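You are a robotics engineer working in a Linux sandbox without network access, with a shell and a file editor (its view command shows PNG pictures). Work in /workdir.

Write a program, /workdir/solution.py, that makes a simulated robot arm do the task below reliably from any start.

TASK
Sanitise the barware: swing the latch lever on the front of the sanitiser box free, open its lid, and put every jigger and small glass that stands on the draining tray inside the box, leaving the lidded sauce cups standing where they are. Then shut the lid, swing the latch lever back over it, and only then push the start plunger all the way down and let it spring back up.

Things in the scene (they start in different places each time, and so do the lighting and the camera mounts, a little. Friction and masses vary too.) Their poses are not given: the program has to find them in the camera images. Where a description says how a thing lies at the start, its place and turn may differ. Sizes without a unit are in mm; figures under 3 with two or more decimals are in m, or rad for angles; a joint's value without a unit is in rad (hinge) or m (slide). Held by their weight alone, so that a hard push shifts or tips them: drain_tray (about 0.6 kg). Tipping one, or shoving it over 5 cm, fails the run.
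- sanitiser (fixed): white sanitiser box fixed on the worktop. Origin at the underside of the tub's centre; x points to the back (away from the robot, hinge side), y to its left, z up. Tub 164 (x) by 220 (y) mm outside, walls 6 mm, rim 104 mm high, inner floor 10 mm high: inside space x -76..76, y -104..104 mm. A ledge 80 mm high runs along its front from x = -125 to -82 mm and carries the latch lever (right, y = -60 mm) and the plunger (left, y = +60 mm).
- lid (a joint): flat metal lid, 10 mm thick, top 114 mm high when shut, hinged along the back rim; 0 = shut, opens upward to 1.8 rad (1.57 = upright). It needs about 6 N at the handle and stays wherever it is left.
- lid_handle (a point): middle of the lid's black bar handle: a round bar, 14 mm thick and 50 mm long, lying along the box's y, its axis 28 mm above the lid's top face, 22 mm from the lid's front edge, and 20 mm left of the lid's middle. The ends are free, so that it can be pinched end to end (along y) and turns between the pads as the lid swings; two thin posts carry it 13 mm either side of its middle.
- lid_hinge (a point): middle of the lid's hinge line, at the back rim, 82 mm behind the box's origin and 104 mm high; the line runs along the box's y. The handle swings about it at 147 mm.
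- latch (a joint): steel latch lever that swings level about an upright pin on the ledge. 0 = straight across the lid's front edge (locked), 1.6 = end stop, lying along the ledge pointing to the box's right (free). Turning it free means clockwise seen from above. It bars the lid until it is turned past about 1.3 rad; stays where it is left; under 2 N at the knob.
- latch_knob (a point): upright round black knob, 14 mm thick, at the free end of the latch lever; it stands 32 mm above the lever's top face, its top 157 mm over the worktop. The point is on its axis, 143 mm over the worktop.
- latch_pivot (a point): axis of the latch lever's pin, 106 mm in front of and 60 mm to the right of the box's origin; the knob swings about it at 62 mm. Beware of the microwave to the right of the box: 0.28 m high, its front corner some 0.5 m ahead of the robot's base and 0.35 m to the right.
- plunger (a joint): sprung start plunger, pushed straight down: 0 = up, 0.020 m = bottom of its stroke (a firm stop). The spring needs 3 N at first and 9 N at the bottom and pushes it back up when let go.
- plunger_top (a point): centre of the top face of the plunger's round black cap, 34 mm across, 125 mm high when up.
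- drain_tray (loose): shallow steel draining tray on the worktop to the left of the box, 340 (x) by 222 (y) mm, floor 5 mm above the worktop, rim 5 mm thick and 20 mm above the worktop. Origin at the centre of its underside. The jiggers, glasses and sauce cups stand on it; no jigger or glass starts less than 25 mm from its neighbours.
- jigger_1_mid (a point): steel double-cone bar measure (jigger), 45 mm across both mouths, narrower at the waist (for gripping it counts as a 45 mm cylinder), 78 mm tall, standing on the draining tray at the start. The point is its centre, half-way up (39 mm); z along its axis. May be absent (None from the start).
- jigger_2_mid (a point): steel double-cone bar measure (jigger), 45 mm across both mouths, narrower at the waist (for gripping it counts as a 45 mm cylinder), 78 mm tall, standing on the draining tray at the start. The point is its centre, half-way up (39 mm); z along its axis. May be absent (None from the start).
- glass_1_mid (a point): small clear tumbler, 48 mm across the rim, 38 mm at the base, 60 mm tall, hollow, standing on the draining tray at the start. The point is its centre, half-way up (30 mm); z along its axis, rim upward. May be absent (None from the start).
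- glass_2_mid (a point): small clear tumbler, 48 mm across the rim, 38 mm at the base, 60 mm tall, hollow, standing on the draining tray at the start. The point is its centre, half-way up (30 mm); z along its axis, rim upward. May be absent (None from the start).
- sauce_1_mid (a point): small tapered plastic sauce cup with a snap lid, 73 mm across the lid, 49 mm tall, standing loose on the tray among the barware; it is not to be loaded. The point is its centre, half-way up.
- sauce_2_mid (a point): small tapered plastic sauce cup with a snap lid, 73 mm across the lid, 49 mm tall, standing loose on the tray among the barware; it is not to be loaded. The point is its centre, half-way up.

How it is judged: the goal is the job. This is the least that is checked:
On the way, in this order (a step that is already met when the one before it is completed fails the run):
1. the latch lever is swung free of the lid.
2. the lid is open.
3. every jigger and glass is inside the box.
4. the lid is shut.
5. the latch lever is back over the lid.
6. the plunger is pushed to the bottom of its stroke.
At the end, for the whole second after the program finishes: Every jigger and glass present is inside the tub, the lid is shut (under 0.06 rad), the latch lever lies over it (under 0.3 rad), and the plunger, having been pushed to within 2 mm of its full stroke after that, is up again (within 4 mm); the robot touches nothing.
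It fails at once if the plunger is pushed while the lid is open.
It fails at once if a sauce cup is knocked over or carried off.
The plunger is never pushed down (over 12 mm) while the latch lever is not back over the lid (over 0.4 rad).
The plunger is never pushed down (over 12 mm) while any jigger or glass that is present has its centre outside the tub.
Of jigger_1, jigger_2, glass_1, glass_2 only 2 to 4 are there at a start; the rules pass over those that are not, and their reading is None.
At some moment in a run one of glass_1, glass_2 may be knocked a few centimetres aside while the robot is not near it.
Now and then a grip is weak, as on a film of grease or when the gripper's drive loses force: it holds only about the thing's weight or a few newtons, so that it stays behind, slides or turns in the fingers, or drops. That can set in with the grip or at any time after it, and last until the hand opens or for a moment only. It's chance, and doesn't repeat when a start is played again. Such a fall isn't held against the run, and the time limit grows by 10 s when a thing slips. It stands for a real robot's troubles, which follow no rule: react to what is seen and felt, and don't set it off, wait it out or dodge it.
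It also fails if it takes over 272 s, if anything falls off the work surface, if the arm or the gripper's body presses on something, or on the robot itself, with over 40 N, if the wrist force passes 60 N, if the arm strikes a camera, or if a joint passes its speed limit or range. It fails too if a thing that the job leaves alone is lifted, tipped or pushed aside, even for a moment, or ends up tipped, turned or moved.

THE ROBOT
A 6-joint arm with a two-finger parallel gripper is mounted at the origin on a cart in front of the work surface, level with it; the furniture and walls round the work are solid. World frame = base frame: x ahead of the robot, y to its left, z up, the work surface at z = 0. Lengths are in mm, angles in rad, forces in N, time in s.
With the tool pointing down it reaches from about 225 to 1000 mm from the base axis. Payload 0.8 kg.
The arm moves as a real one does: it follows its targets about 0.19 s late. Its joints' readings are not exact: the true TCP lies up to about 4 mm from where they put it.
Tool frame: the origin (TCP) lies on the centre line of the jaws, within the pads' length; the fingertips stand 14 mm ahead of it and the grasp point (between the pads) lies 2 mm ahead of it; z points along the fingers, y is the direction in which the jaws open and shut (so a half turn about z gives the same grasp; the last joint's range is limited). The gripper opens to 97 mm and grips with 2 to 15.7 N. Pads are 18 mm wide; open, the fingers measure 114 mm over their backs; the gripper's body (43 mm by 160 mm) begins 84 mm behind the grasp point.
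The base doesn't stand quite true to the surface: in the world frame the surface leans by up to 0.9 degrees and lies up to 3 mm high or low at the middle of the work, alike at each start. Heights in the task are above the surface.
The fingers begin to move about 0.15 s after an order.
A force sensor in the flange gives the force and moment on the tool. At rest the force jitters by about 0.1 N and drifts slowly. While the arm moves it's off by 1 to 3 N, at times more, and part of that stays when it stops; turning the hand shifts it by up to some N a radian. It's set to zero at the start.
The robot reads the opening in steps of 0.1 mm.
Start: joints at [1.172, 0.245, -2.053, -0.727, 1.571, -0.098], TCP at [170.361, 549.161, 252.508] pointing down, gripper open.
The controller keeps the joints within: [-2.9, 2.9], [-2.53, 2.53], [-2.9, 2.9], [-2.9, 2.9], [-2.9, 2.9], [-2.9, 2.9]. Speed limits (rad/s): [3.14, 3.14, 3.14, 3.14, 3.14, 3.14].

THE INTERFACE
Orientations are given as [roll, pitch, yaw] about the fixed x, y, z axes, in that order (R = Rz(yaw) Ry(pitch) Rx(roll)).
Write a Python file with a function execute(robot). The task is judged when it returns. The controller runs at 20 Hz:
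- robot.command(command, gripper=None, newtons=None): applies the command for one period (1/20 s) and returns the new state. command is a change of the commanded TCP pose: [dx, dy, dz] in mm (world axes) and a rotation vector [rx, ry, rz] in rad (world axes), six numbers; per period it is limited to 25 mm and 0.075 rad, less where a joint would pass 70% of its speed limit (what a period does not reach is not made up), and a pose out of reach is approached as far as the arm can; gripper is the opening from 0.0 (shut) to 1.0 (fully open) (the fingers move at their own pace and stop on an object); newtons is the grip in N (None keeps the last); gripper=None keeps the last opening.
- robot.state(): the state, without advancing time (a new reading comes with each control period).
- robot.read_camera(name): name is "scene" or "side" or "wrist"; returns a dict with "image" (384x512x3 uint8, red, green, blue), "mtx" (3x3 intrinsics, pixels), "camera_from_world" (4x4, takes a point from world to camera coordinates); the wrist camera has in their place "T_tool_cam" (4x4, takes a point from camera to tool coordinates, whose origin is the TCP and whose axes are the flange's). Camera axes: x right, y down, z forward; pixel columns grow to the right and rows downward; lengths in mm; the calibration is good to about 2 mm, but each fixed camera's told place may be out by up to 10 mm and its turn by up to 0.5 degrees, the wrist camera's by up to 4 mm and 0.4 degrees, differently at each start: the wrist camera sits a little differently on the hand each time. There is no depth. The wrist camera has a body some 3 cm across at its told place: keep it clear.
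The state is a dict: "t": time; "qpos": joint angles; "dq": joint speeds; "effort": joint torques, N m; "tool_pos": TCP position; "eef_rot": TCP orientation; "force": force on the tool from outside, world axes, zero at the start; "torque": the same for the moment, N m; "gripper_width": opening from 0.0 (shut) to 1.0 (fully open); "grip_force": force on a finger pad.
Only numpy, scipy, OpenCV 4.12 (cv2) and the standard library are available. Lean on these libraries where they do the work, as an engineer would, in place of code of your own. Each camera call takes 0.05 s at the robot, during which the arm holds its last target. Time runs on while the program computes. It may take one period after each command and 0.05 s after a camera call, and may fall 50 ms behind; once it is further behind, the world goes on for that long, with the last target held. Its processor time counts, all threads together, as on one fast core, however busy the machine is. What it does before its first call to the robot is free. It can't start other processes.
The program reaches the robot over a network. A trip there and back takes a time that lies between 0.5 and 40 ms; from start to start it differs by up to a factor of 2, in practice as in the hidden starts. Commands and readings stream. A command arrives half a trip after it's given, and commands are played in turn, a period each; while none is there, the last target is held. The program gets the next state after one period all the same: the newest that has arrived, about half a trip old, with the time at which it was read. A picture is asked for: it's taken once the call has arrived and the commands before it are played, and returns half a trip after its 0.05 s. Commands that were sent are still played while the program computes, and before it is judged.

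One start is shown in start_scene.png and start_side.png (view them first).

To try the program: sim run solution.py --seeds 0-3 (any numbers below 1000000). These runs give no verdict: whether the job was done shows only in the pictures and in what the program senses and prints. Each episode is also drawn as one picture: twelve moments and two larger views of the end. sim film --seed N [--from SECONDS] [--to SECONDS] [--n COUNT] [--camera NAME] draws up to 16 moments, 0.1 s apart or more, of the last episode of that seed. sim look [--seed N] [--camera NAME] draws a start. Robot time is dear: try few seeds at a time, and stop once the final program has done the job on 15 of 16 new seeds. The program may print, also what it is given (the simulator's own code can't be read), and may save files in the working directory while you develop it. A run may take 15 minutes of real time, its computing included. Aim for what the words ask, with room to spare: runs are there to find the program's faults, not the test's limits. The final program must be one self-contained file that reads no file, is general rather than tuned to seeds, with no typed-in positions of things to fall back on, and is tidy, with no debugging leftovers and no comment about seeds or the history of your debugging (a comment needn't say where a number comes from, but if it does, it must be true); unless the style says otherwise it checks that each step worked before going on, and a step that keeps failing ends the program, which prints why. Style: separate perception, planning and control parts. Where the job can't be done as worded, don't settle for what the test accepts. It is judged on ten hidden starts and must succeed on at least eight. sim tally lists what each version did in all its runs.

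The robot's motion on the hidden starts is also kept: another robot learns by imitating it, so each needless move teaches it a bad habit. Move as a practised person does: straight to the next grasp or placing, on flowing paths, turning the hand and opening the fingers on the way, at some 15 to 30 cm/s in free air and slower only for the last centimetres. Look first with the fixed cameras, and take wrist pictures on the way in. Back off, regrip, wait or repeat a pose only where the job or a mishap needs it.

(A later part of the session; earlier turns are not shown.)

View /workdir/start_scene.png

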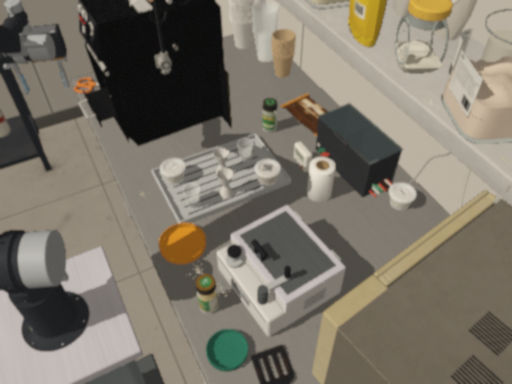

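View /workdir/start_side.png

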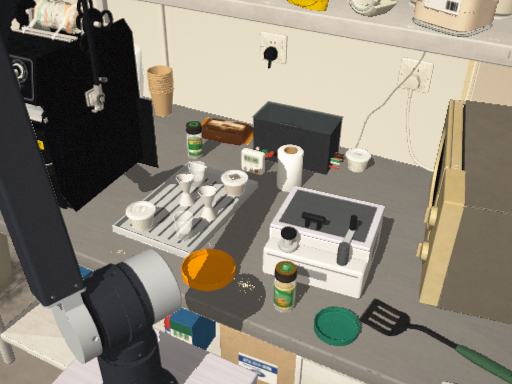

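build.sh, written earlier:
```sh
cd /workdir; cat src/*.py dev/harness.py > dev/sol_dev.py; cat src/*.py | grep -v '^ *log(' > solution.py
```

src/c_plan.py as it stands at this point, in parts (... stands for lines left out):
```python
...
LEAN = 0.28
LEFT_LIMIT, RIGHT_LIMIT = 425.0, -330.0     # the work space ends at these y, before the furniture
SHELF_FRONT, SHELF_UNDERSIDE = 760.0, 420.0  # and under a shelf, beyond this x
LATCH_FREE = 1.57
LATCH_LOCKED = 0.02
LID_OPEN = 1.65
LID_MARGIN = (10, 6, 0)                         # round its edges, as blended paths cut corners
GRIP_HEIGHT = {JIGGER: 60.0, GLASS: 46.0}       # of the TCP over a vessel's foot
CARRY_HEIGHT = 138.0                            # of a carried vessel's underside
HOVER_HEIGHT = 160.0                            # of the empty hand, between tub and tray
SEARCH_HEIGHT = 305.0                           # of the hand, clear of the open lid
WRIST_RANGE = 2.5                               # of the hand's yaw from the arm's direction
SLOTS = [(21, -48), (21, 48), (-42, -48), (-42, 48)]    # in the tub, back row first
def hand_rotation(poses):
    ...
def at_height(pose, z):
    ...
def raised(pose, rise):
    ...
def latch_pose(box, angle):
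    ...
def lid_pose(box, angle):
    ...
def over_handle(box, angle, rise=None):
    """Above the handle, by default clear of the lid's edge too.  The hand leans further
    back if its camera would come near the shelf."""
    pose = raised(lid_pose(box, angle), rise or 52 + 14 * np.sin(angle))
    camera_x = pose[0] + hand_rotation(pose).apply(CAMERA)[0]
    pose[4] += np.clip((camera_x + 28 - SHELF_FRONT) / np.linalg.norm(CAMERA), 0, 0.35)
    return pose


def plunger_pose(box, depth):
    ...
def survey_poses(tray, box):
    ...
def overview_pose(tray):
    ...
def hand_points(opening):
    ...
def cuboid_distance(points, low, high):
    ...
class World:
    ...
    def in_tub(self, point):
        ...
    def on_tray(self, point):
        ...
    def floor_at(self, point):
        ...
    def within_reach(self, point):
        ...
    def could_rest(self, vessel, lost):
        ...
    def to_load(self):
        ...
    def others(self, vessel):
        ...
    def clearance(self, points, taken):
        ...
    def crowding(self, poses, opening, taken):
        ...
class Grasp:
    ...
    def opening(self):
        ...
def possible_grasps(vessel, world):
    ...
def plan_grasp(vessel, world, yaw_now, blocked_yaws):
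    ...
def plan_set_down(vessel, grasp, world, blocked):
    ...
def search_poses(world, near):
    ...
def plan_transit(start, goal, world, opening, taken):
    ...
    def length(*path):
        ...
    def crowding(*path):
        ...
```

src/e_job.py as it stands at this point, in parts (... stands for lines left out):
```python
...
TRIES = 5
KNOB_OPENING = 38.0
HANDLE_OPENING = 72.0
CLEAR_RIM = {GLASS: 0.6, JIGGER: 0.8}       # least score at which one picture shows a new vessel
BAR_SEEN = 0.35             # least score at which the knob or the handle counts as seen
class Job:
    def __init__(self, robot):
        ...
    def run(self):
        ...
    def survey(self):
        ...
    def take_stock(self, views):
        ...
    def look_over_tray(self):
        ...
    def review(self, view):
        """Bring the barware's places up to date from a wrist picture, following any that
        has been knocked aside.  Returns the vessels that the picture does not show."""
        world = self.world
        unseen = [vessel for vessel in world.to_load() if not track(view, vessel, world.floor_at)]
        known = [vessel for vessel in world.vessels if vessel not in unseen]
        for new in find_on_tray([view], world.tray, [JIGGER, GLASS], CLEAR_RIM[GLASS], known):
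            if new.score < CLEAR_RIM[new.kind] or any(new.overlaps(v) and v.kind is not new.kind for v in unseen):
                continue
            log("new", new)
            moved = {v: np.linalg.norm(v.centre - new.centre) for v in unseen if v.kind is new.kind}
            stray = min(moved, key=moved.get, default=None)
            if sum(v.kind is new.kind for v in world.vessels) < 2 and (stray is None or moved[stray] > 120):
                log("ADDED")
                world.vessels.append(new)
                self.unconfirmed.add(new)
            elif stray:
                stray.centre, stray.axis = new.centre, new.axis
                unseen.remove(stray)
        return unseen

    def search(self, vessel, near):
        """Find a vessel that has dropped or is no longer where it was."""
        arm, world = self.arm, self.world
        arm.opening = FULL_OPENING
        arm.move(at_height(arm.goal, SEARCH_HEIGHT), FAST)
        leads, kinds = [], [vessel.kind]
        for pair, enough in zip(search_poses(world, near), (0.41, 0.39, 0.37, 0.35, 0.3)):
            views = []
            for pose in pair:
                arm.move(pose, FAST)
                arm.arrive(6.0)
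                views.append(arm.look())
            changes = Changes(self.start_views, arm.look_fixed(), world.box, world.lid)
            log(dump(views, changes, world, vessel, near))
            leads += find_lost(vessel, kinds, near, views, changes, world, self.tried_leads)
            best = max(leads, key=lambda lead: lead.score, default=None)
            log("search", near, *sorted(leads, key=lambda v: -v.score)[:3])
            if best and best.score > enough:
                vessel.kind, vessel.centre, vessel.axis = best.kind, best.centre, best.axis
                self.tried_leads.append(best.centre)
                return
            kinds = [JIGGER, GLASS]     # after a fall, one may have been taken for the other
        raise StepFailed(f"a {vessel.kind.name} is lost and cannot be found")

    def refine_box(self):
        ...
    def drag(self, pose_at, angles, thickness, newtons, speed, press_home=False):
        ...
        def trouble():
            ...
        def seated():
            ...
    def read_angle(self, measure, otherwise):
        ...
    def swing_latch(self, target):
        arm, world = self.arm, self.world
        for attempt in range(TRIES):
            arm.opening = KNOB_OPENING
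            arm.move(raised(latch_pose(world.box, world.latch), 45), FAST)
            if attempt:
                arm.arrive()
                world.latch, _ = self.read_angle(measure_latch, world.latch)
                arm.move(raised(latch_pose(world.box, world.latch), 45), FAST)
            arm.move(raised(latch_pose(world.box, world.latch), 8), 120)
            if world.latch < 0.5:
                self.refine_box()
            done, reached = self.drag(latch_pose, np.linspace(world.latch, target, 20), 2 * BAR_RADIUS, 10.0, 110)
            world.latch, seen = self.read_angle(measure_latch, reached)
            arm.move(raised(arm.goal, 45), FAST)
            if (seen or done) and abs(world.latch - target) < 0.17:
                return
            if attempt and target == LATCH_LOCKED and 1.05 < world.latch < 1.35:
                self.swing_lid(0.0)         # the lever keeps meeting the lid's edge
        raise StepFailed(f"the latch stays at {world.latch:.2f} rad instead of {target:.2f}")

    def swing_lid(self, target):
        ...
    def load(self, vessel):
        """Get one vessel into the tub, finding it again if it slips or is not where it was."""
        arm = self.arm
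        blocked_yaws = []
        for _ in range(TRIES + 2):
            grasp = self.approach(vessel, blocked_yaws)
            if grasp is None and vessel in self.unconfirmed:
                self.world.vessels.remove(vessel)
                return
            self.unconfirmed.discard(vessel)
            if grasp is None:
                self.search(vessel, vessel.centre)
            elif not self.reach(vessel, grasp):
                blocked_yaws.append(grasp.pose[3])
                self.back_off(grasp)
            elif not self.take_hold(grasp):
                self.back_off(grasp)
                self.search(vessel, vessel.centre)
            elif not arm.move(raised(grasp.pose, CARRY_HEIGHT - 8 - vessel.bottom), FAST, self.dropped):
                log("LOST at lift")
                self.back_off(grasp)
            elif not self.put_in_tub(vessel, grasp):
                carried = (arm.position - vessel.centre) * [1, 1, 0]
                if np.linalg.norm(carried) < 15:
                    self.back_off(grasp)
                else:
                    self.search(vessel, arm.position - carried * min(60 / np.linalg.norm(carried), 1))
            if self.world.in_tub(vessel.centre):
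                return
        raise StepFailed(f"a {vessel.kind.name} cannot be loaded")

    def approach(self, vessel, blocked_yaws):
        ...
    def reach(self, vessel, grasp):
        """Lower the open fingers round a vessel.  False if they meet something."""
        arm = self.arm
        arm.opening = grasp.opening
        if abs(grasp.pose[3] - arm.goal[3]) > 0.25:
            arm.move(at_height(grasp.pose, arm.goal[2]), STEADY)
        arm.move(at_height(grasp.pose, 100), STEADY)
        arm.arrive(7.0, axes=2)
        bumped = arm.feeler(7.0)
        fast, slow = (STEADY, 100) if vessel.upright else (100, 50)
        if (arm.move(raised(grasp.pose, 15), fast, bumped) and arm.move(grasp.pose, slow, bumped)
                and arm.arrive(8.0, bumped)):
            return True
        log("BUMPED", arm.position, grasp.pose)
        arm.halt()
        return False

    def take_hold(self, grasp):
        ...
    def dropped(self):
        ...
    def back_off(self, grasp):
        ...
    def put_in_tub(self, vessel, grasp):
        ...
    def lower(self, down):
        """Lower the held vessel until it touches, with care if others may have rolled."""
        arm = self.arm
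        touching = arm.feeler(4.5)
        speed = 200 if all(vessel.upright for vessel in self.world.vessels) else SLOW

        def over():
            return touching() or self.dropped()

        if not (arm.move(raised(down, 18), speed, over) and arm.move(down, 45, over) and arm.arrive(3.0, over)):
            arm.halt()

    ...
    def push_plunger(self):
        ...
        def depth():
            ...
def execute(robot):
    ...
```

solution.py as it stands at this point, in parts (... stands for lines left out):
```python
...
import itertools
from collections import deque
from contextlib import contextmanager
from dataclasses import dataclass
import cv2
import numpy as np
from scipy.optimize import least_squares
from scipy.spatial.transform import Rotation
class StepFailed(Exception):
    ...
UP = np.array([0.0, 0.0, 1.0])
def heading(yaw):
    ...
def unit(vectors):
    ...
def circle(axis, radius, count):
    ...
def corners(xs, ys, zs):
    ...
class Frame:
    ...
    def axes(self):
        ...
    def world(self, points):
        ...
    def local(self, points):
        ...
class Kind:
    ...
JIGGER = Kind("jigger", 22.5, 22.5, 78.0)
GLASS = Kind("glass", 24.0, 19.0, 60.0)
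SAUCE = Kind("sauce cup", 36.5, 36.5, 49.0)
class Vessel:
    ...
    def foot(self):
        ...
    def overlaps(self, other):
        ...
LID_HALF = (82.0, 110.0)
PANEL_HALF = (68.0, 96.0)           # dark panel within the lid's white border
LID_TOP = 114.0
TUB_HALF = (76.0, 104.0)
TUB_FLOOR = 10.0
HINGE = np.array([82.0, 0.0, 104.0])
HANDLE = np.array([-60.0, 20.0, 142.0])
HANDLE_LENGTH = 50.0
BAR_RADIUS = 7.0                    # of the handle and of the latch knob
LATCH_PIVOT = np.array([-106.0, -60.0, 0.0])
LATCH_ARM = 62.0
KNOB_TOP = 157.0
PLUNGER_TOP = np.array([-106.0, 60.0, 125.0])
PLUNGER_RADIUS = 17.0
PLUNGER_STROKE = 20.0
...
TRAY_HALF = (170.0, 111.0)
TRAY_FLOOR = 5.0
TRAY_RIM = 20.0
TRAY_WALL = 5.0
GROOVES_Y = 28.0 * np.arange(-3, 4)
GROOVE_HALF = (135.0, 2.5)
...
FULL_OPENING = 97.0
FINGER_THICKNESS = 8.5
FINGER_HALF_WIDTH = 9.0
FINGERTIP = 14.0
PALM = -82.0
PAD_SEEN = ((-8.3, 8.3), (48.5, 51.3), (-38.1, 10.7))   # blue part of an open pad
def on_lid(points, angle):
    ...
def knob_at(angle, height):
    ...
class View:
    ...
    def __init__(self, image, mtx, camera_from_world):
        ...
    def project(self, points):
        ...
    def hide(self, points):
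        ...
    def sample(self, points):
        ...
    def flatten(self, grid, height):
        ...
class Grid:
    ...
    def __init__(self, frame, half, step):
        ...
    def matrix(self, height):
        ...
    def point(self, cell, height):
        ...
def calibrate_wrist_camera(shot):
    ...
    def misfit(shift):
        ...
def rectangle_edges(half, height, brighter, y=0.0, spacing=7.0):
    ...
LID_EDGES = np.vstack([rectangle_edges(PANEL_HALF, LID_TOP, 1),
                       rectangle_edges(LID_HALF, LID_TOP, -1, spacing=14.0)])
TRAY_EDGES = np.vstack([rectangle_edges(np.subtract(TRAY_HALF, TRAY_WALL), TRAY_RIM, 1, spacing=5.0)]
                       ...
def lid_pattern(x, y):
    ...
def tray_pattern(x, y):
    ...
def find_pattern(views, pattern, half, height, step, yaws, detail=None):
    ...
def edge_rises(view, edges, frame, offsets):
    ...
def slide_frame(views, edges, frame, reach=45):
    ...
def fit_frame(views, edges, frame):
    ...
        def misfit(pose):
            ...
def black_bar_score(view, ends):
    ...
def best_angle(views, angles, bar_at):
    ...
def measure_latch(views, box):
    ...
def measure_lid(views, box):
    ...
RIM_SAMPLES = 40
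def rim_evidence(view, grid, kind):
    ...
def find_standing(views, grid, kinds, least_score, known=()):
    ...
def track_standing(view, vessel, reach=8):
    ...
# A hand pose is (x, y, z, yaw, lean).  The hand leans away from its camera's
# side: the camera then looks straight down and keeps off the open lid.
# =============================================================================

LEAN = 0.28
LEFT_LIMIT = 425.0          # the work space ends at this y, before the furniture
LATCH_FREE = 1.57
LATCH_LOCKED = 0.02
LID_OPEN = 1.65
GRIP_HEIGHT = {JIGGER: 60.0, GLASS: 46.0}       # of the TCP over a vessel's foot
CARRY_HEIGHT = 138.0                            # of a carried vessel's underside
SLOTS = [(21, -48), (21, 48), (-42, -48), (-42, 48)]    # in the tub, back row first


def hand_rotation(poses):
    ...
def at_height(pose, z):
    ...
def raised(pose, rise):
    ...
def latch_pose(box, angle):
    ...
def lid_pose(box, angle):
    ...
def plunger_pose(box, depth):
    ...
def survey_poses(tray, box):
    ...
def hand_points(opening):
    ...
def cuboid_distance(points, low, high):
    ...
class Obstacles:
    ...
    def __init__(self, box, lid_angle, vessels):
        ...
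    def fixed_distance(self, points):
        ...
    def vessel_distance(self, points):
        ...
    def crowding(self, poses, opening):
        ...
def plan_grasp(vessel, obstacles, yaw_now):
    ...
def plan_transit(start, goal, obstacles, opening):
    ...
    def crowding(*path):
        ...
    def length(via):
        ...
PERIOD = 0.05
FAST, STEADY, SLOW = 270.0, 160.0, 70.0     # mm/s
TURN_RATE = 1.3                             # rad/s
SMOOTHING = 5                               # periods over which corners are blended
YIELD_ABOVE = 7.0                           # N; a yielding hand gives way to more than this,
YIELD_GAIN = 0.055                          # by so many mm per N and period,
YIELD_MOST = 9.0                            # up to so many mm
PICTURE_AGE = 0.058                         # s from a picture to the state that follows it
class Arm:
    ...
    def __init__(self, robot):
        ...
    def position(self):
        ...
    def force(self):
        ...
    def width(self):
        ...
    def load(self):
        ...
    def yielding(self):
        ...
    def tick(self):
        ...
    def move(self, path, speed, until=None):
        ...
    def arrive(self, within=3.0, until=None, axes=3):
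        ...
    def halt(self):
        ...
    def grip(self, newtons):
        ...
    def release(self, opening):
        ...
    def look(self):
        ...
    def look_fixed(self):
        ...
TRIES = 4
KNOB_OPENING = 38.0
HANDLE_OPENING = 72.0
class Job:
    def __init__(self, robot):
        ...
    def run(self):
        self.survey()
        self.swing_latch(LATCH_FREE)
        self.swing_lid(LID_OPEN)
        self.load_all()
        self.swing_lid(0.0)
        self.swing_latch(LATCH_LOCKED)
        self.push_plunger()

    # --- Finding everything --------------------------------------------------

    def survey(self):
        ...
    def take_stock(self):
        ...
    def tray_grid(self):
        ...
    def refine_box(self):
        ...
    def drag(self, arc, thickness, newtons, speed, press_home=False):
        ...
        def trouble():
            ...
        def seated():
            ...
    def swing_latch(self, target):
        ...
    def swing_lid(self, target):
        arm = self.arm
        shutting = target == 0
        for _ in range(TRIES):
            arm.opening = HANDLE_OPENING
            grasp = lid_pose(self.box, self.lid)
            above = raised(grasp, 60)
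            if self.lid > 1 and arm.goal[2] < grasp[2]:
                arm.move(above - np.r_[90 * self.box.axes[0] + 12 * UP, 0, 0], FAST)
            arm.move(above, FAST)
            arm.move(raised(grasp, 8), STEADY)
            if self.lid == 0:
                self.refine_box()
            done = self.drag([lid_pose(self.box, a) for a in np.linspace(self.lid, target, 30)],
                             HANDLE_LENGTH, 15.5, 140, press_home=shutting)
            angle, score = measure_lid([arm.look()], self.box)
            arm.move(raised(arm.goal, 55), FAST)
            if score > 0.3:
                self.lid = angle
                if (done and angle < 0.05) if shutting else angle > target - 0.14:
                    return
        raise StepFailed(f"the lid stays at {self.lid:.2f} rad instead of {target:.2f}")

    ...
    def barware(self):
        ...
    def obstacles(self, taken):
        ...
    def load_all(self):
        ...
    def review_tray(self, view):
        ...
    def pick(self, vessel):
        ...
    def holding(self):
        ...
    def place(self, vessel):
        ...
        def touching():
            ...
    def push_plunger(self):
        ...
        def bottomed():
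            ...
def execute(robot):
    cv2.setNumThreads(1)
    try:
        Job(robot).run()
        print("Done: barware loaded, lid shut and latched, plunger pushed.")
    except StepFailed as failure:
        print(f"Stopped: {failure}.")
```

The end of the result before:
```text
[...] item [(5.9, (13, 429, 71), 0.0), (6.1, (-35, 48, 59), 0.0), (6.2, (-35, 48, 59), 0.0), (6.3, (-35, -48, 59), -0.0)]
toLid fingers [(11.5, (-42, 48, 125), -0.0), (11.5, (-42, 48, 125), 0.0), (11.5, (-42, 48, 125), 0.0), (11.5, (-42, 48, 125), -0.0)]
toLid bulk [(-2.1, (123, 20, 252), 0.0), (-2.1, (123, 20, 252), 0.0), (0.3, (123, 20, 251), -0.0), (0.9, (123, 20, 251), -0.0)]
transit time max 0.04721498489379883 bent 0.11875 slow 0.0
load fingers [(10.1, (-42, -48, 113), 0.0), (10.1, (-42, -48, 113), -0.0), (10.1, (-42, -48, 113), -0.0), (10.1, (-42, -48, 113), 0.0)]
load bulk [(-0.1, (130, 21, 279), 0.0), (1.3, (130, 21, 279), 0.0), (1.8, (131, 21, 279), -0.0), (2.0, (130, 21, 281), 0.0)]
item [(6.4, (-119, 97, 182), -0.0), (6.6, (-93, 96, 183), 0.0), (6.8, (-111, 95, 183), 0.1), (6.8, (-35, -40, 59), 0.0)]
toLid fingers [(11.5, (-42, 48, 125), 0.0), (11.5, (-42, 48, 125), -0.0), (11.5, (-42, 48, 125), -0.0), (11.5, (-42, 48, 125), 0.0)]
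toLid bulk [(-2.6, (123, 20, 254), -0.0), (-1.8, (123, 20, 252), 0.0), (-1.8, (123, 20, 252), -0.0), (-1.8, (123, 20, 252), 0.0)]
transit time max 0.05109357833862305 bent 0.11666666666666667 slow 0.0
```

```bash
cd /workdir; python3 - <<'E'
s=open('src/c_plan.py').read()
s=s.replace("camera_x + 28 - SHELF_FRONT","camera_x + 38 - SHELF_FRONT").replace("LATCH_LOCKED = 0.02","LATCH_LOCKED = 0.0")
open('src/c_plan.py','w').write(s)
s=open('src/e_job.py').read()
s=s.replace("at_height(grasp.pose, 100)","at_height(grasp.pose, arm.goal[2] - 20)").replace("speed = 200 if all","speed = STEADY if all")
s=s.replace('''                log("LOST at lift")\n''','''                print(f"The {vessel.kind.name} slipped as it was lifted.")\n''')
s=s.replace('''                carried = (arm''','''                print(f"The {vessel.kind.name} dropped on the way.")\n                carried = (arm''')
s=s.replace('''                blocked_yaws.append''','''                print(f"The fingers met something beside the {vessel.kind.name}.")\n                blocked_yaws.append''')
s=s.replace('''        leads, kinds = [], [vessel.kind]''','''        print(f"Searching for a {vessel.kind.name}.")\n        leads, kinds = [], [vessel.kind]''')
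s=s.replace('''            if attempt and target == LATCH_LOCKED''','''            print(f"The latch stopped short, at {world.latch:.2f} rad.")\n            if attempt and target == LATCH_LOCKED''')
s=s.replace('''                return
        raise StepFailed(f"the lid stays''','''                return
            print(f"The lid stopped short, at {world.lid:.2f} rad.")
        raise StepFailed(f"the lid stays''')
s=s.replace('''            elif stray:
''','''            elif stray:
                print(f"A {stray.kind.name} has moved by {moved[stray]:.0f} mm.")
''')
s=s.replace('''        self.push_plunger()
''','''        self.push_plunger()
        loaded = ", ".join(vessel.kind.name for vessel in self.world.vessels if vessel.kind is not SAUCE)
        print(f"Done: loaded {loaded}; lid at {self.world.lid:.2f} rad, latch at {self.world.latch:.2f} rad, "
              "plunger pushed and back up.")
''').replace('''        print("Done: barware loaded, lid shut and latched, plunger pushed.")\n''','')
open('src/e_job.py','w').write(s)
E
sh dev/build.sh; python3 dev/fake.py 3 | cut -c1-150; awk 'length>118{print FILENAME": "FNR}' solution.py; python3 - <<'E'
import re
s=open('/workdir/solution.py').read()
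for n in set(re.findall(r'^(?:def |class )?(\w+)',s,re.M))|set(re.findall(r'def (\w+)',s)):
    if len(re.findall(r'\b'+n+r'\b',s))==1:print('unused',n)
E
sed -n '/^# The job/,$p' solution.py
```

```bash
cd /workdir; sed -n '/^# --- Standing/,/^def hand_points/p' solution.py
```

```text
load fingers [(-4.8, (77, 84, 217), 0.0), (10.1, (-42, -48, 113), 0.0), (10.1, (-42, -48, 113), 0.0), (10.1, (-42, -48, 113), -0.0)]
load bulk [(5.2, (131, 20, 271), -0.0), (5.2, (131, 20, 271), 0.0), (6.6, (131, 20, 270), -0.0), (6.6, (131, 20, 271), 0.0)]
item [(5.6, (175, 353, 71), 0.0), (6.1, (106, 423, 71), -0.0), (6.2, (-35, -48, 59), -0.0), (6.2, (-35, 48, 59), -0.0)]
toLid fingers [(10.9, (123, 20, 258), -0.0), (11.2, (123, 20, 257), 0.0), (11.4, (123, 20, 257), -0.0), (11.5, (-42, 48, 125), 0.0)]
toLid bulk [(-1.7, (123, 20, 252), -0.0), (-0.7, (123, 20, 251), 0.0), (-0.5, (123, 20, 251), -0.0), (-0.5, (123, 20, 251), 0.0)]
transit time max 0.04789996147155762 bent 0.12916666666666668 slow 0.0
unused PLUNGER_RADIUS
unused planning
unused execute
# The job
# =============================================================================

TRIES = 5
KNOB_OPENING = 38.0
HANDLE_OPENING = 72.0
CLEAR_RIM = {GLASS: 0.6, JIGGER: 0.8}       # least score at which one picture shows a new vessel
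BAR_SEEN = 0.35             # least score at which the knob or the handle counts as seen


class Job:
    def __init__(self, robot):
        self.arm = Arm(robot)
        self.start_views = self.arm.look_fixed()
        self.world = None
        self.tray_views = []
        self.unconfirmed = set()    # vessels that only one picture has shown
        self.tried_leads = []       # where earlier searches reported a lost vessel

    def run(self):
        self.survey()
        self.swing_latch(LATCH_FREE)
        self.swing_lid(LID_OPEN)
        if self.take_stock(self.tray_views):
            self.review(self.tray_views[-1])
        else:
            self.look_over_tray()
        while waiting := self.world.to_load():
            self.load(min(waiting, key=lambda v: np.linalg.norm(v.centre - self.world.box.origin)))
        self.swing_lid(0.0)
        self.swing_latch(LATCH_LOCKED)
        self.push_plunger()
        loaded = ", ".join(vessel.kind.name for vessel in self.world.vessels if vessel.kind is not SAUCE)
        print(f"Done: loaded {loaded}; lid at {self.world.lid:.2f} rad, latch at {self.world.latch:.2f} rad, "
              "plunger pushed and back up.")

    # --- Finding things ------------------------------------------------------

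    def survey(self):
        """Spot box and tray with the fixed cameras, then look closer on the way to the latch."""
        arm = self.arm
        box, box_score = spot_box(self.start_views)
        tray, tray_score = spot_tray(self.start_views)
        if box_score < 0.35 or tray_score < 0.15:
            raise StepFailed("the fixed cameras do not show the sanitiser and the tray")
        corner, over_tray, over_box = survey_poses(tray, box)
        arm.move(corner, FAST)
        for pose in over_tray:
            arm.move(pose, 210)
            self.tray_views.append(arm.look())
        tray = slide_frame(self.tray_views[1:2], TRAY_EDGES, tray, 75)
        tray, tray_fit = fit_frame(self.tray_views, TRAY_EDGES, tray)
        arm.move(over_box, 230)
        for _ in range(2):
            views = [arm.look()]
            fitted, box_fit = fit_frame(views, LID_EDGES, slide_frame(views, LID_EDGES, box, 40))
            latch, latch_score = measure_latch(views, fitted)
            if tray_fit > 0.25 and box_fit > 0.4 and latch_score > BAR_SEEN:
                self.world = World(fitted, tray, latch)
                return
            arm.arrive()                # a still picture is sharper
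        raise StepFailed("the wrist camera does not confirm the tray, the sanitiser and its latch")

    def take_stock(self, views):
        """List what stands on the tray; False if the pictures leave any doubt.  The sauce
        cups come first, for the rings on their lids look like the rims of glasses."""
        tray = self.world.tray
        cups = find_on_tray(views, tray, [SAUCE], 0.48)[:2]
        candidates = find_on_tray(views, tray, [JIGGER, GLASS], 0.42, cups)
        barware = [vessel for vessel in candidates if vessel.score > 0.58][:4]
        self.world.vessels = cups + barware
        return sum(cup.score > 0.68 for cup in cups) == 2 and 2 <= len(barware) == len(candidates[:4])

    def look_over_tray(self):
        """Take stock from a still picture, when those taken in passing were too blurred."""
        arm, world = self.arm, self.world
        arm.opening = FULL_OPENING
        arm.move(overview_pose(world.tray), FAST)
        arm.arrive(6.0)
        self.take_stock([arm.look()])
        if sum(vessel.kind is SAUCE for vessel in world.vessels) < 2 or not world.to_load():
            raise StepFailed("the things on the tray cannot be made out")

    def review(self, view):
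        """Bring the barware's places up to date from a wrist picture, following any that
        has been knocked aside.  Returns the vessels that the picture does not show."""
        world = self.world
        unseen = [vessel for vessel in world.to_load() if not track(view, vessel, world.floor_at)]
        known = [vessel for vessel in world.vessels if vessel not in unseen]
        for new in find_on_tray([view], world.tray, [JIGGER, GLASS], CLEAR_RIM[GLASS], known):
            if new.score < CLEAR_RIM[new.kind] or any(new.overlaps(v) and v.kind is not new.kind for v in unseen):
                continue
            moved = {v: np.linalg.norm(v.centre - new.centre) for v in unseen if v.kind is new.kind}
            stray = min(moved, key=moved.get, default=None)
            if sum(v.kind is new.kind for v in world.vessels) < 2 and (stray is None or moved[stray] > 120):
                world.vessels.append(new)
                self.unconfirmed.add(new)
            elif stray:
                print(f"A {stray.kind.name} has moved by {moved[stray]:.0f} mm.")
                stray.centre, stray.axis = new.centre, new.axis
                unseen.remove(stray)
        return unseen

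    def search(self, vessel, near):
        """Find a vessel that has dropped or is no longer where it was."""
        arm, world = self.arm, self.world
        arm.opening = FULL_OPENING
        arm.move(at_height(arm.goal, SEARCH_HEIGHT), FAST)
        print(f"Searching for a {vessel.kind.name}.")
        leads, kinds = [], [vessel.kind]
        for pair, enough in zip(search_poses(world, near), (0.41, 0.39, 0.37, 0.35, 0.3)):
            views = []
            for pose in pair:
                arm.move(pose, FAST)
                arm.arrive(6.0)
                views.append(arm.look())
            changes = Changes(self.start_views, arm.look_fixed(), world.box, world.lid)
            leads += find_lost(vessel, kinds, near, views, changes, world, self.tried_leads)
            best = max(leads, key=lambda lead: lead.score, default=None)
            if best and best.score > enough:
                vessel.kind, vessel.centre, vessel.axis = best.kind, best.centre, best.axis
                self.tried_leads.append(best.centre)
                return
            kinds = [JIGGER, GLASS]     # after a fall, one may have been taken for the other
        raise StepFailed(f"a {vessel.kind.name} is lost and cannot be found")

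    def refine_box(self):
        """Refit the shut lid from close by, where the camera's errors count least."""
        box, fit = fit_frame([self.arm.look()], LID_EDGES, self.world.box)
        if fit > 0.4 and np.linalg.norm(box.origin - self.world.box.origin) < 7:
            self.world.box = box

    # --- Latch and lid -------------------------------------------------------

    def drag(self, pose_at, angles, thickness, newtons, speed, press_home=False):
        """Grip a hinged part, draw it through the angles, if asked press it down on its
        seat, and let go.  Returns whether it followed to the end, and the hand's last angle."""
        arm = self.arm
        arc = np.array([pose_at(self.world.box, angle) for angle in angles])
        opening = arm.opening

        def trouble():
            return abs(arm.width - thickness) > 4 or arm.load > 36

        def seated():
            return arm.force[2] - arm.rest_force[2] > 14 and arm.position[2] < arc[-1, 2] + 6

        arm.move(arc[0], STEADY)
        arm.arrive(7.0)
        with arm.yielding():
            arm.grip(newtons)
            done = (not trouble() and arm.move(arc[:2], SLOW, trouble)
                    and arm.move(arc[2:-2], speed, trouble) and arm.move(arc[-2:], SLOW, trouble))
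            if done and press_home:
                arm.move(raised(arc[-1], -28), 22, lambda: seated() or trouble())
                done = seated()
            elif done:
                done = arm.arrive(4.0, trouble)
            if press_home or not done:
                arm.halt()
            reached = angles[np.linalg.norm(arc[:, :3] - arm.position, axis=1).argmin()]
            arm.release(opening)
        return done, reached

    def read_angle(self, measure, otherwise):
        """A hinged part's angle from a wrist picture, and whether the part was seen."""
        angle, score = measure([self.arm.look()], self.world.box)
        return (angle, True) if score > BAR_SEEN else (otherwise, False)

    def swing_latch(self, target):
        arm, world = self.arm, self.world
        for attempt in range(TRIES):
            arm.opening = KNOB_OPENING
            arm.move(raised(latch_pose(world.box, world.latch), 45), FAST)
            if attempt:
                arm.arrive()
                world.latch, _ = self.read_angle(measure_latch, world.latch)
                arm.move(raised(latch_pose(world.box, world.latch), 45), FAST)
            arm.move(raised(latch_pose(world.box, world.latch), 8), 120)
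            if world.latch < 0.5:
                self.refine_box()
            done, reached = self.drag(latch_pose, np.linspace(world.latch, target, 20), 2 * BAR_RADIUS, 10.0, 110)
            world.latch, seen = self.read_angle(measure_latch, reached)
            arm.move(raised(arm.goal, 45), FAST)
            if (seen or done) and abs(world.latch - target) < 0.17:
                return
            print(f"The latch stopped short, at {world.latch:.2f} rad.")
            if attempt and target == LATCH_LOCKED and 1.05 < world.latch < 1.35:
                self.swing_lid(0.0)         # the lever keeps meeting the lid's edge
        raise StepFailed(f"the latch stays at {world.latch:.2f} rad instead of {target:.2f}")

    def swing_lid(self, target):
        arm, world = self.arm, self.world
        shutting = target == 0
        for attempt in range(TRIES):
            arm.opening = HANDLE_OPENING
            above = over_handle(world.box, world.lid)
            if world.lid > 1 and not attempt:
                arm.move(above - np.r_[90 * world.box.axes[0] + 10 * UP, 0, 0], FAST)   # over the lid's edge
            arm.move(above, FAST)
            if attempt:
                arm.arrive()
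                world.lid, _ = self.read_angle(measure_lid, world.lid)
                arm.move(over_handle(world.box, world.lid), FAST)
            arm.move(over_handle(world.box, world.lid, 14), STEADY)
            if world.lid == 0:
                self.refine_box()
            done, reached = self.drag(lid_pose, np.linspace(world.lid, target, 30), HANDLE_LENGTH, 15.5, 140,
                                      press_home=shutting)
            world.lid, seen = self.read_angle(measure_lid, reached)
            arm.move([over_handle(world.box, reached, 14), over_handle(world.box, reached)], FAST)
            if (done and world.lid < 0.05) if shutting else ((seen or done) and world.lid > target - 0.18):
                return
            print(f"The lid stopped short, at {world.lid:.2f} rad.")
        raise StepFailed(f"the lid stays at {world.lid:.2f} rad instead of {target:.2f}")

    # --- Loading -------------------------------------------------------------

    def load(self, vessel):
        """Get one vessel into the tub, finding it again if it slips or is not where it was."""
        arm = self.arm
        blocked_yaws = []
        for _ in range(TRIES + 2):
            grasp = self.approach(vessel, blocked_yaws)
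            if grasp is None and vessel in self.unconfirmed:
                self.world.vessels.remove(vessel)
                return
            self.unconfirmed.discard(vessel)
            if grasp is None:
                self.search(vessel, vessel.centre)
            elif not self.reach(vessel, grasp):
                print(f"The fingers met something beside the {vessel.kind.name}.")
                blocked_yaws.append(grasp.pose[3])
                self.back_off(grasp)
            elif not self.take_hold(grasp):
                self.back_off(grasp)
                self.search(vessel, vessel.centre)
            elif not arm.move(raised(grasp.pose, CARRY_HEIGHT - 8 - vessel.bottom), FAST, self.dropped):
                print(f"The {vessel.kind.name} slipped as it was lifted.")
                self.back_off(grasp)
            elif not self.put_in_tub(vessel, grasp):
                print(f"The {vessel.kind.name} dropped on the way.")
                carried = (arm.position - vessel.centre) * [1, 1, 0]
                if np.linalg.norm(carried) < 15:
                    self.back_off(grasp)
                else:
                    self.search(vessel, arm.position - carried * min(60 / np.linalg.norm(carried), 1))
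            if self.world.in_tub(vessel.centre):
                return
        raise StepFailed(f"a {vessel.kind.name} cannot be loaded")

    def approach(self, vessel, blocked_yaws):
        """Come down towards a vessel, looking on the way.  Returns the grasp for it, or
        None if it is not there."""
        arm, world = self.arm, self.world
        seen = False
        for height, speed in ((HOVER_HEIGHT, FAST), (120.0, STEADY), (120.0, STEADY)):
            grasp = plan_grasp(vessel, world, arm.goal[3], blocked_yaws)
            if not vessel.upright or not world.on_tray(vessel.centre):
                height = max(height, 145.0)         # it may lie close by the sanitiser
            arm.opening = grasp.opening
            arm.move(plan_transit(arm.goal, at_height(grasp.pose, height), world, grasp.opening, vessel), speed)
            expected = vessel.centre
            seen = vessel not in self.review(arm.look())
            if seen and height < HOVER_HEIGHT and np.linalg.norm(vessel.centre - expected) < 12:
                break
            if height < HOVER_HEIGHT and not seen:
                arm.arrive(6.0)
        return plan_grasp(vessel, world, arm.goal[3], blocked_yaws) if seen else None

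    def reach(self, vessel, grasp):
        """Lower the open fingers round a vessel.  False if they meet something."""
        arm = self.arm
        arm.opening = grasp.opening
        if abs(grasp.pose[3] - arm.goal[3]) > 0.25:
            arm.move(at_height(grasp.pose, arm.goal[2]), STEADY)
        arm.move(at_height(grasp.pose, arm.goal[2] - 20), STEADY)
        arm.arrive(7.0, axes=2)
        bumped = arm.feeler(7.0)
        fast, slow = (STEADY, 100) if vessel.upright else (100, 50)
        if (arm.move(raised(grasp.pose, 15), fast, bumped) and arm.move(grasp.pose, slow, bumped)
                and arm.arrive(8.0, bumped)):
            return True
        arm.halt()
        return False

    def take_hold(self, grasp):
        """Shut the fingers.  False if nothing of the vessel's size is between them."""
        self.arm.grip(14.0)
        return 14 < self.arm.width < grasp.width + 8

    def dropped(self):
        return self.arm.width < self.arm.gripped_width - 13

    def back_off(self, grasp):
        self.arm.release(grasp.opening)
        self.arm.move(at_height(self.arm.goal, HOVER_HEIGHT), STEADY)

    def put_in_tub(self, vessel, grasp):
        """Carry the held vessel over and lower it until it touches.  False if it drops."""
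        arm, world = self.arm, self.world
        blocked = []
        for _ in range(TRIES):
            down, placed = plan_set_down(vessel, grasp, world, blocked)
            above = raised(down, CARRY_HEIGHT - TUB_FLOOR)
            if not (arm.move(plan_transit(arm.goal, above, world, arm.width, vessel), FAST, self.dropped)
                    and arm.move(raised(down, 90), STEADY, self.dropped)):
                return False
            self.lower(down)
            if self.dropped():
                return False
            if arm.position[2] < down[2] + 33:      # any higher, and it rests on another vessel
                arm.release(min(grasp.width + 16, FULL_OPENING))
                arm.move(at_height(arm.goal, HOVER_HEIGHT), FAST)
                vessel.centre, vessel.axis = placed.centre, placed.axis
                return True
            blocked.append(down)
            arm.move(above, STEADY)
        raise StepFailed(f"there is no room for a {vessel.kind.name} in the tub")

    def lower(self, down):
        """Lower the held vessel until it touches, with care if others may have rolled."""
        arm = self.arm
        touching = arm.feeler(4.5)
        speed = STEADY if all(vessel.upright for vessel in self.world.vessels) else SLOW

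        def over():
            return touching() or self.dropped()

        if not (arm.move(raised(down, 18), speed, over) and arm.move(down, 45, over) and arm.arrive(3.0, over)):
            arm.halt()

    # --- Starting ------------------------------------------------------------

    def push_plunger(self):
        """Press until the firm stop is felt, then ride the spring back up."""
        arm, box = self.arm, self.world.box

        def depth():
            return plunger_pose(box, 0)[2] - arm.position[2]

        arm.opening = 0.0
        arm.move(plunger_pose(box, -48), FAST)
        arm.move(plunger_pose(box, -12), STEADY)
        touching, bottomed = arm.feeler(2.0), arm.feeler(14.0)
        for _ in range(TRIES):
            if arm.move(plunger_pose(box, PLUNGER_STROKE - 7), 50, bottomed):
                arm.move(plunger_pose(box, PLUNGER_STROKE + 12), 9, bottomed)
            bottom = depth()
            pushed = bottomed() and bottom > PLUNGER_STROKE - 8
            arm.halt()
            arm.move(plunger_pose(box, -45), 90, lambda: not touching())
            followed = bottom - depth() > 0.4 * PLUNGER_STROKE
            if pushed:
                break
        arm.move(plunger_pose(box, -45), STEADY)
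        arm.arrive(4.0)
        if not pushed:
            raise StepFailed("the plunger does not go down to its stop")
        if not followed:
            raise StepFailed("the plunger did not spring back up")


def execute(robot):
    cv2.setNumThreads(1)
    try:
        Job(robot).run()
    except StepFailed as failure:
        print(f"Stopped: {failure}.")
```

```text
# --- Standing vessels --------------------------------------------------------

RING_SAMPLES = 40
TINT_WEIGHT = 0.13          # most that its tint adds to a jigger's score, or takes from it


def ring_evidence(view, grid, radius, height):
    """For a level ring over each cell: how much of it shows, as a bright line or a
    step in brightness (0..1), and how much of it is in sight (0..1)."""
    radius = radius / grid.step
    margin = int(radius) + 2
    wide = Grid(grid.frame, (grid.middle + margin) * grid.step, grid.step)
    flat = cv2.GaussianBlur(view.flatten(wide, height), (5, 5), 0.7)
    slopes = [cv2.Sobel(flat, -1, *order) for order in ((1, 0), (0, 1), (2, 0), (1, 1), (0, 2))]
    visible = np.isfinite(sum(slopes)).astype(np.float32)
    x, y, xx, xy, yy = (cv2.patchNaNs(slope, 0) * visible for slope in slopes)
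    columns, rows = grid.size
    shown, in_sight = np.zeros((2, rows, columns), np.float32)
    for angle in np.linspace(0, np.pi, RING_SAMPLES // 2, endpoint=False):
        c, s = float(np.cos(angle)), float(np.sin(angle))
        across = c * c * xx + 2 * c * s * xy + s * s * yy
        askew = c * s * (yy - xx) + (c * c - s * s) * xy
        line = np.clip((-across - 2 * abs(askew)) / 0.05, 0, 1)
        step = np.clip((abs(c * x + s * y) - 3 * abs(c * y - s * x)) / 0.12, 0, 0.8)
        edge = np.maximum(line, step)
        for side in (-radius, radius):
            left, top = margin + round(side * c), margin + round(side * s)
            shown += edge[top:top + rows, left:left + columns]
            in_sight += visible[top:top + rows, left:left + columns]
    return shown / RING_SAMPLES, in_sight / RING_SAMPLES


def warmth(views, points):
    """How much redder than blue the pictures are at world points."""
    colours = np.vstack([cv2.remap(view.image, np.float32(view.project(points[None])), None, cv2.INTER_LINEAR)
                         [np.isfinite(view.sample(points[None]))] for view in views])
    red, _, blue = colours.sum(0, float)
    return (red - blue) / (red + blue + 1)


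def find_standing(views, grid, kind, least_score, least_sight):
    """Places where a vessel of this kind stands on the grid's plane.  The score is the share
    of its rim in sight that shows; with under `least_sight` rims in sight, it is lower."""
    shown, in_sight = np.sum([ring_evidence(view, grid, kind.ring_radius, kind.height) for view in views], 0)
    score = cv2.GaussianBlur(shown / np.maximum(in_sight, least_sight), (3, 3), 0.7)
    peaks = (score > least_score) & (score == cv2.dilate(score, np.ones((15, 15))))
    return [Vessel(kind, grid.point((column, row), kind.height / 2), UP, score[row, column])
            for row, column in np.argwhere(peaks)]


def find_on_tray(views, tray, kinds, least_score, known=()):
    """Vessels that stand on the tray, other than the known ones; best first.  A jigger is
    told from a glass by the height of its rim and by being warmer in tint than the tray."""
    floor = Frame(tray.world(TRAY_FLOOR * UP), tray.yaw)
    grid = Grid(floor, np.subtract(TRAY_HALF, 18), 1.25)
    candidates = []
    for kind in kinds:
        candidates += find_standing(views, grid, kind, least_score - TINT_WEIGHT, 0.78 + 0.12 * len(views))
    if JIGGER in kinds:
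        patch = corners(np.linspace(-1, 1, 13), np.linspace(-1, 1, 13), [0])
        neutral = warmth(views, floor.world(patch * [150, 95, 0]))
        for jigger in (vessel for vessel in candidates if vessel.kind is JIGGER):
            tint = warmth(views, jigger.centre + JIGGER.height / 2 * UP + 12 * patch) - neutral
            jigger.score += np.clip(8 * (tint - 0.02), -TINT_WEIGHT, TINT_WEIGHT)
    return distinct([vessel for vessel in candidates if vessel.score > least_score], known)


def distinct(candidates, known):
    """The best of the candidates that have room beside each other and the known vessels."""
    found = []
    for vessel in sorted(candidates, key=lambda v: -v.score):
        if not any(vessel.overlaps(other) for other in [*known, *found]):
            found.append(vessel)
    return found


# --- Fallen vessels ----------------------------------------------------------

EDGE_BINS = 16
TILE = 64


def edge_maps(view):
    """For each direction of an edge's normal, where the picture has such an edge (0..1)."""
    smooth = cv2.GaussianBlur(view.grey, (5, 5), 0.8)
    x, y = (cv2.patchNaNs(cv2.Sobel(smooth, -1, *order), 0) for order in ((1, 0), (0, 1)))
    scale = 1 / (cv2.magnitude(x, y) + 0.04)
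    maps = []
    for angle in np.linspace(0, np.pi, EDGE_BINS, endpoint=False):
        c, s = float(np.cos(angle)), float(np.sin(angle))
        edge = np.maximum(abs(c * x + s * y) - 2 * abs(c * y - s * x), 0) * scale
        maps.append(cv2.blur(cv2.dilate(edge, np.ones((3, 3))) + edge, (3, 3)) / 2)
    return np.pad(maps, ((0, 0), (2 * TILE, 2 * TILE), (2 * TILE, 2 * TILE)))


def mute_surroundings(view, box, lid_angle, tray):
    """Blank out coloured and black things and the sanitiser's ledge and lid, and play down
    the straight edges of tub and tray, so that none of them is taken for a vessel."""
    white = np.median(view.image[::8, ::8], (0, 1))
    colours = cv2.blur(view.image, (5, 5)) * (white.mean() / white)
    foreign = (np.ptp(colours, axis=2) > 0.3 * colours.max(2) + 4) | (colours.max(2) < 24)
    view.grey[cv2.dilate(np.uint8(foreign), np.ones((5, 5))) > 0] = np.nan
    view.hide(box.world(corners((-125, -82), (-110, 110), (0, 80))))
    view.hide(box.world(PLUNGER_TOP + corners((-19, 19), (-19, 19), (-45, 0))))
    view.hide(box.world(on_lid(LID_CORNERS, lid_angle)))
    lines = [(box, corners((-x, x), (-y, y), (low, 104))) for (x, y), low in ((TUB_HALF, TUB_FLOOR), (LID_HALF, 0))]
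    lines += [(box, corners((-45, 45), [110], [z])) for z in range(30, 80, 8)]      # the vent's slots
    lines += [(tray, corners((-x, x), (-y, y), (TRAY_FLOOR, TRAY_RIM)))
              for x, y in (TRAY_HALF, np.subtract(TRAY_HALF, TRAY_WALL))]
    lines += [(tray, corners((-1, 1), (-1, 1), [1]) * [*GROOVE_HALF, TRAY_FLOOR] + [0, y, 0]) for y in GROOVES_Y]
    ceiling = np.ones_like(view.edges)
    for frame, points in lines:
        for a, b in itertools.combinations(points, 2):
            if np.count_nonzero(a - b) == 1:
                first, last = np.round(view.project(frame.world([a, b]))).astype(int) + 2 * TILE
                for near in edge_bin(last - first) + np.arange(-2, 3):
                    cv2.line(ceiling[near % EDGE_BINS], first.tolist(), last.tolist(), 0.3, 5)
    np.minimum(view.edges, ceiling, out=view.edges)


def edge_bin(tangents):
    return np.round(np.arctan2(-tangents[..., 0], tangents[..., 1]) * EDGE_BINS / np.pi).astype(int) % EDGE_BINS


def outlines(view, kind, centres, axes):
    """The outlines of a vessel in n poses, as indices into the edge maps (bin, row,
    column) and a flag for the points that face the camera, each of shape (n, points)."""
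    sight = unit(view.eye - centres)
    steep = (sight * axes).sum(1, keepdims=True)
    front = unit(sight - steep * axes + 1e-9)
    basis = np.stack([front, np.cross(axes, front), axes], 1)
    slope = steep / np.sqrt(np.maximum(1 - steep ** 2, 1e-6))
    half, around = kind.height / 2, np.linspace(0, 2 * np.pi, 24, endpoint=False)
    points, tangents, flags = [], [], []
    for end, radius in ((-half, kind.foot_radius), (half, kind.rim_radius)):
        limb = (radius - kind.waist_radius) / end * slope       # cosine of the cone's limb
        points.append(np.tile(radius * heading(around) + end * UP, (len(axes), 1, 1)))
        tangents.append(np.tile(heading(around + np.pi / 2), (len(axes), 1, 1)))
        flags.append((end * slope > 0.3 * half) | (np.cos(around) > limb))
        for side in (-1, 1):
            outward = heading(side * np.arccos(limb.clip(-1, 1)))
            wall = (radius - kind.waist_radius) * outward + end * UP
            points.append(kind.waist_radius * outward + np.linspace(0.1, 0.9, 7)[:, None] * wall)
            tangents.append(np.repeat(unit(wall), 7, 1))
            flags.append(np.repeat(abs(limb) < 1, 7, 1))
    points, tangents, flags = (np.concatenate(part, 1) for part in (points, tangents, flags))
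    behind = np.sign(slope) * half - points[..., 2]
    covered = np.hypot(points[..., 0] * slope + behind, points[..., 1] * slope) < kind.rim_radius * abs(slope)
    faint = (kind is GLASS) & (abs(axes[:, 2:]) == 1)       # the lower end of a standing glass
    flags &= ~(covered | faint) | (abs(behind) < 1)
    points = points @ basis + centres[:, None]
    pixels = view.project(points)
    bins = edge_bin(view.project(points + tangents @ basis) - pixels)
    cells = np.round(pixels).astype(int).clip(-TILE, np.add(view.grey.shape[::-1], TILE)) + 2 * TILE
    return bins, cells[..., 1], cells[..., 0], flags


def sweep_for_vessel(view, kind, floor_at):
    """Rough candidates for a vessel in any attitude, anywhere in a picture."""
    lying = heading(np.arange(0, np.pi if kind is JIGGER else 2 * np.pi, np.pi / 16))
    leaning = unit(heading(np.arange(0, 2 * np.pi, np.pi / 6)) + 1.3 * UP)
    axes = np.vstack([[UP] if kind is JIGGER else [UP, -UP], lying, leaning])
    shifted = np.lib.stride_tricks.sliding_window_view(view.edges, (TILE, TILE), (1, 2))[..., ::2, ::2]
    candidates = []
    for row, column in itertools.product(*(range(TILE // 2, n, TILE) for n in view.grey.shape)):
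        heights = floor_at(view.point_at((column, row), 25.0)) + resting_height(kind, axes)
        centres = view.point_at((column, row), heights[:, None])
        for axis, height, bins, rows, columns, flags in zip(axes, heights, *outlines(view, kind, centres, axes)):
            scores = shifted[bins[flags], rows[flags] - TILE // 2, columns[flags] - TILE // 2].mean(0)
            _, score, _, cell = cv2.minMaxLoc(scores)
            if score > 0.25:
                pixel = np.array([column, row]) - TILE // 2 + 2 * np.array(cell)
                candidates.append(Vessel(kind, view.point_at(pixel, height), axis, score))
    return candidates


def outline_scores(views, kind, centres, axes):
    """How much of a vessel's outline shows in each pose; little sight scores low."""
    shown = in_sight = 0
    for view in views:
        bins, rows, columns, flags = outlines(view, kind, centres, axes)
        shown = shown + (view.edges[bins, rows, columns] * flags).sum(1) / flags.sum(1)
        in_sight = in_sight + (view.in_sight[rows, columns] * flags).sum(1) / flags.sum(1)
    return shown / np.maximum(in_sight, 0.35 + 0.45 * len(views))


def fit_vessel(views, vessel, spread, floor_at):
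    """The pose near a vessel's, within about `spread` (mm in x, y, z, then the axis's
    change), whose outline best matches the pictures: a shrinking random search."""
    random = np.random.default_rng(0)
    pose = np.r_[vessel.centre, vessel.axis]
    for shrink in (1, 0.8, 0.6, 0.45, 0.3, 0.2):
        trials = pose + np.vstack([np.zeros(6), random.normal(size=(80, 6))]) * spread * shrink
        centres, axes = trials[:, :3], unit(trials[:, 3:])
        resting = floor_at(pose[:3]) + resting_height(vessel.kind, axes)
        centres[:, 2] = centres[:, 2].clip(resting - 4, resting + 8)
        scores = outline_scores(views, vessel.kind, centres, axes)
        pose = np.r_[centres[scores.argmax()], axes[scores.argmax()]]
    axis = np.sign(pose[5]) * UP if abs(pose[5]) > 0.97 else pose[3:]
    return Vessel(vessel.kind, pose[:3], axis, scores.max())


class Changes:
    """Where the fixed cameras' pictures differ from those at the start."""

    def __init__(self, before, now, box, lid_angle):
        self.views, self.shares = now, []
        for old, new in zip(before, now):
            difference = cv2.GaussianBlur(new.grey - old.grey, (0, 0), 1.0)
            changed = abs(difference - np.median(difference)) > 0.05
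            new.hide(box.world(corners((-125, 82), (-110, 110), (0, 104))))
            new.hide(box.world(on_lid(LID_CORNERS, lid_angle)))
            self.shares.append(cv2.blur(np.float32(changed | np.isnan(new.grey)), (15, 15)))

    def possible_at(self, point):
        """False if a camera has a clear view of the point, and nothing new is there."""
        for view, share in zip(self.views, self.shares):
            if cv2.getRectSubPix(share, (1, 1), tuple(view.project(point)))[0, 0] < 0.15:
                return False
        return True


def find_lost(lost, kinds, near, views, changes, world, tried):
    """Leads on a lost vessel.  A lead's score is that of its outline, less something for
    being far from `near`, of another kind, unsupported, at a place already `tried`, or in
    the tub, where no grasp will confirm it."""
    def possible(lead):
        return world.within_reach(lead.centre) and (world.on_tray(lead.centre) or changes.possible_at(lead.centre))

    for view in views:
        for other in world.others(lost):
            if other.upright and track(view, other, world.floor_at, reach=22):
                view.hide(other.centre + other.kind.height / 2 * UP + circle(UP, other.kind.rim_radius, 16))
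        mute_surroundings(view, world.box, world.lid, world.tray)
    leads = []
    for view, kind in itertools.product(views, kinds):
        candidates = filter(possible, sweep_for_vessel(view, kind, world.floor_at))
        for rough in distinct(candidates, world.others(lost))[:10]:
            tip = 0.0 if abs(rough.axis[2]) == 1 else 0.1
            lead = fit_vessel(views, rough, [2.5, 2.5, 3, tip, tip, 1.5 * tip], world.floor_at)
            lead.score -= (0.0006 * np.clip(np.linalg.norm((lead.centre - near)[:2]) - 140, 0, 200)
                           + 0.08 * (kind is not lost.kind) + 0.15 * (not world.could_rest(lead, lost))
                           + 0.04 * world.in_tub(lead.centre)
                           + 0.06 * sum(np.linalg.norm(lead.centre - place) < 20 for place in tried))
            leads.append(lead)
    return distinct(filter(possible, leads), world.others(lost))


def track(view, vessel, floor_at, reach=10):
    """Update a vessel's pose from a closer picture; False if it is not there."""
    if vessel.upright:
        grid = Grid(Frame(np.r_[vessel.centre[:2], vessel.bottom], 0.0), (reach, reach), 1.0)
        found = distinct(find_standing([view], grid, vessel.kind, 0.55, 0.65), ())
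    else:
        tip = 0.0 if abs(vessel.axis[2]) == 1 else 0.06
        fit = fit_vessel([view], vessel, [3, 3, 0.5, tip, tip, 0], floor_at)
        found = [fit] if fit.score > 0.33 else []
    if found:
        vessel.centre, vessel.axis, vessel.score = found[0].centre, found[0].axis, found[0].score
    return bool(found)


# =============================================================================
# Planning
#
# A hand pose is (x, y, z, yaw, lean).  The hand leans away from its camera's
# side: the camera then looks straight down and keeps off the open lid.
# =============================================================================

LEAN = 0.28
LEFT_LIMIT, RIGHT_LIMIT = 425.0, -330.0     # the work space ends at these y, before the furniture
SHELF_FRONT, SHELF_UNDERSIDE = 760.0, 420.0  # and under a shelf, beyond this x
LATCH_FREE = 1.57
LATCH_LOCKED = 0.0
LID_OPEN = 1.65
LID_MARGIN = (10, 6, 0)                         # round its edges, as blended paths cut corners
GRIP_HEIGHT = {JIGGER: 60.0, GLASS: 46.0}       # of the TCP over a vessel's foot
CARRY_HEIGHT = 138.0                            # of a carried vessel's underside
HOVER_HEIGHT = 160.0                            # of the empty hand, between tub and tray
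SEARCH_HEIGHT = 305.0                           # of the hand, clear of the open lid
WRIST_RANGE = 2.5                               # of the hand's yaw from the arm's direction
SLOTS = [(21, -48), (21, 48), (-42, -48), (-42, 48)]    # in the tub, back row first


def hand_rotation(poses):
    poses = np.asarray(poses)
    return Rotation.from_euler("xyz", np.stack([np.full_like(poses[..., 3], np.pi),
                                                -poses[..., 4], poses[..., 3]], -1))


def at_height(pose, z):
    return np.r_[pose[:2], z, pose[3:]]


def raised(pose, rise):
    return at_height(pose, pose[2] + rise)


def latch_pose(box, angle):
    """Holding the knob.  The hand turns with the lever, which brings its narrow side
    to the microwave."""
    return np.r_[box.world(knob_at(angle, 149.0)), box.yaw - 0.25 - 0.65 * angle, LEAN]


def lid_pose(box, angle):
    """Pinching the handle end to end."""
    return np.r_[box.world(on_lid(HANDLE, angle)), box.yaw, LEAN]


def over_handle(box, angle, rise=None):
    """Above the handle, by default clear of the lid's edge too.  The hand leans further
    back if its camera would come near the shelf."""
    pose = raised(lid_pose(box, angle), rise or 52 + 14 * np.sin(angle))
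    camera_x = pose[0] + hand_rotation(pose).apply(CAMERA)[0]
    pose[4] += np.clip((camera_x + 38 - SHELF_FRONT) / np.linalg.norm(CAMERA), 0, 0.35)
    return pose


def plunger_pose(box, depth):
    """The shut fingers' tips on the plunger's cap."""
    return np.r_[box.world(PLUNGER_TOP + (FINGERTIP - depth) * UP), box.yaw - 0.25, 0.0]


def survey_poses(tray, box):
    """The way from the start to the latch: round the tray's near corner and over the
    tray, with the places for three pictures of the tray and one of the box."""
    return ([*tray.world([-270, 70, 265]), tray.yaw + 0.6, LEAN / 2],
            [[*tray.world([-70, 0, 265]), tray.yaw + 0.1, LEAN],
             [*tray.world([-10, -70, 255]), tray.yaw, LEAN],
             [*tray.world([0, -170, 245]), tray.yaw, LEAN]],
            [*box.world([-40, -20, 225]), box.yaw - 0.2, LEAN])


def overview_pose(tray):
    """Where one picture shows the whole tray between the open fingers."""
    return np.r_[tray.world([-60, -10, SEARCH_HEIGHT]), tray.yaw, LEAN]


def hand_points(opening):
```

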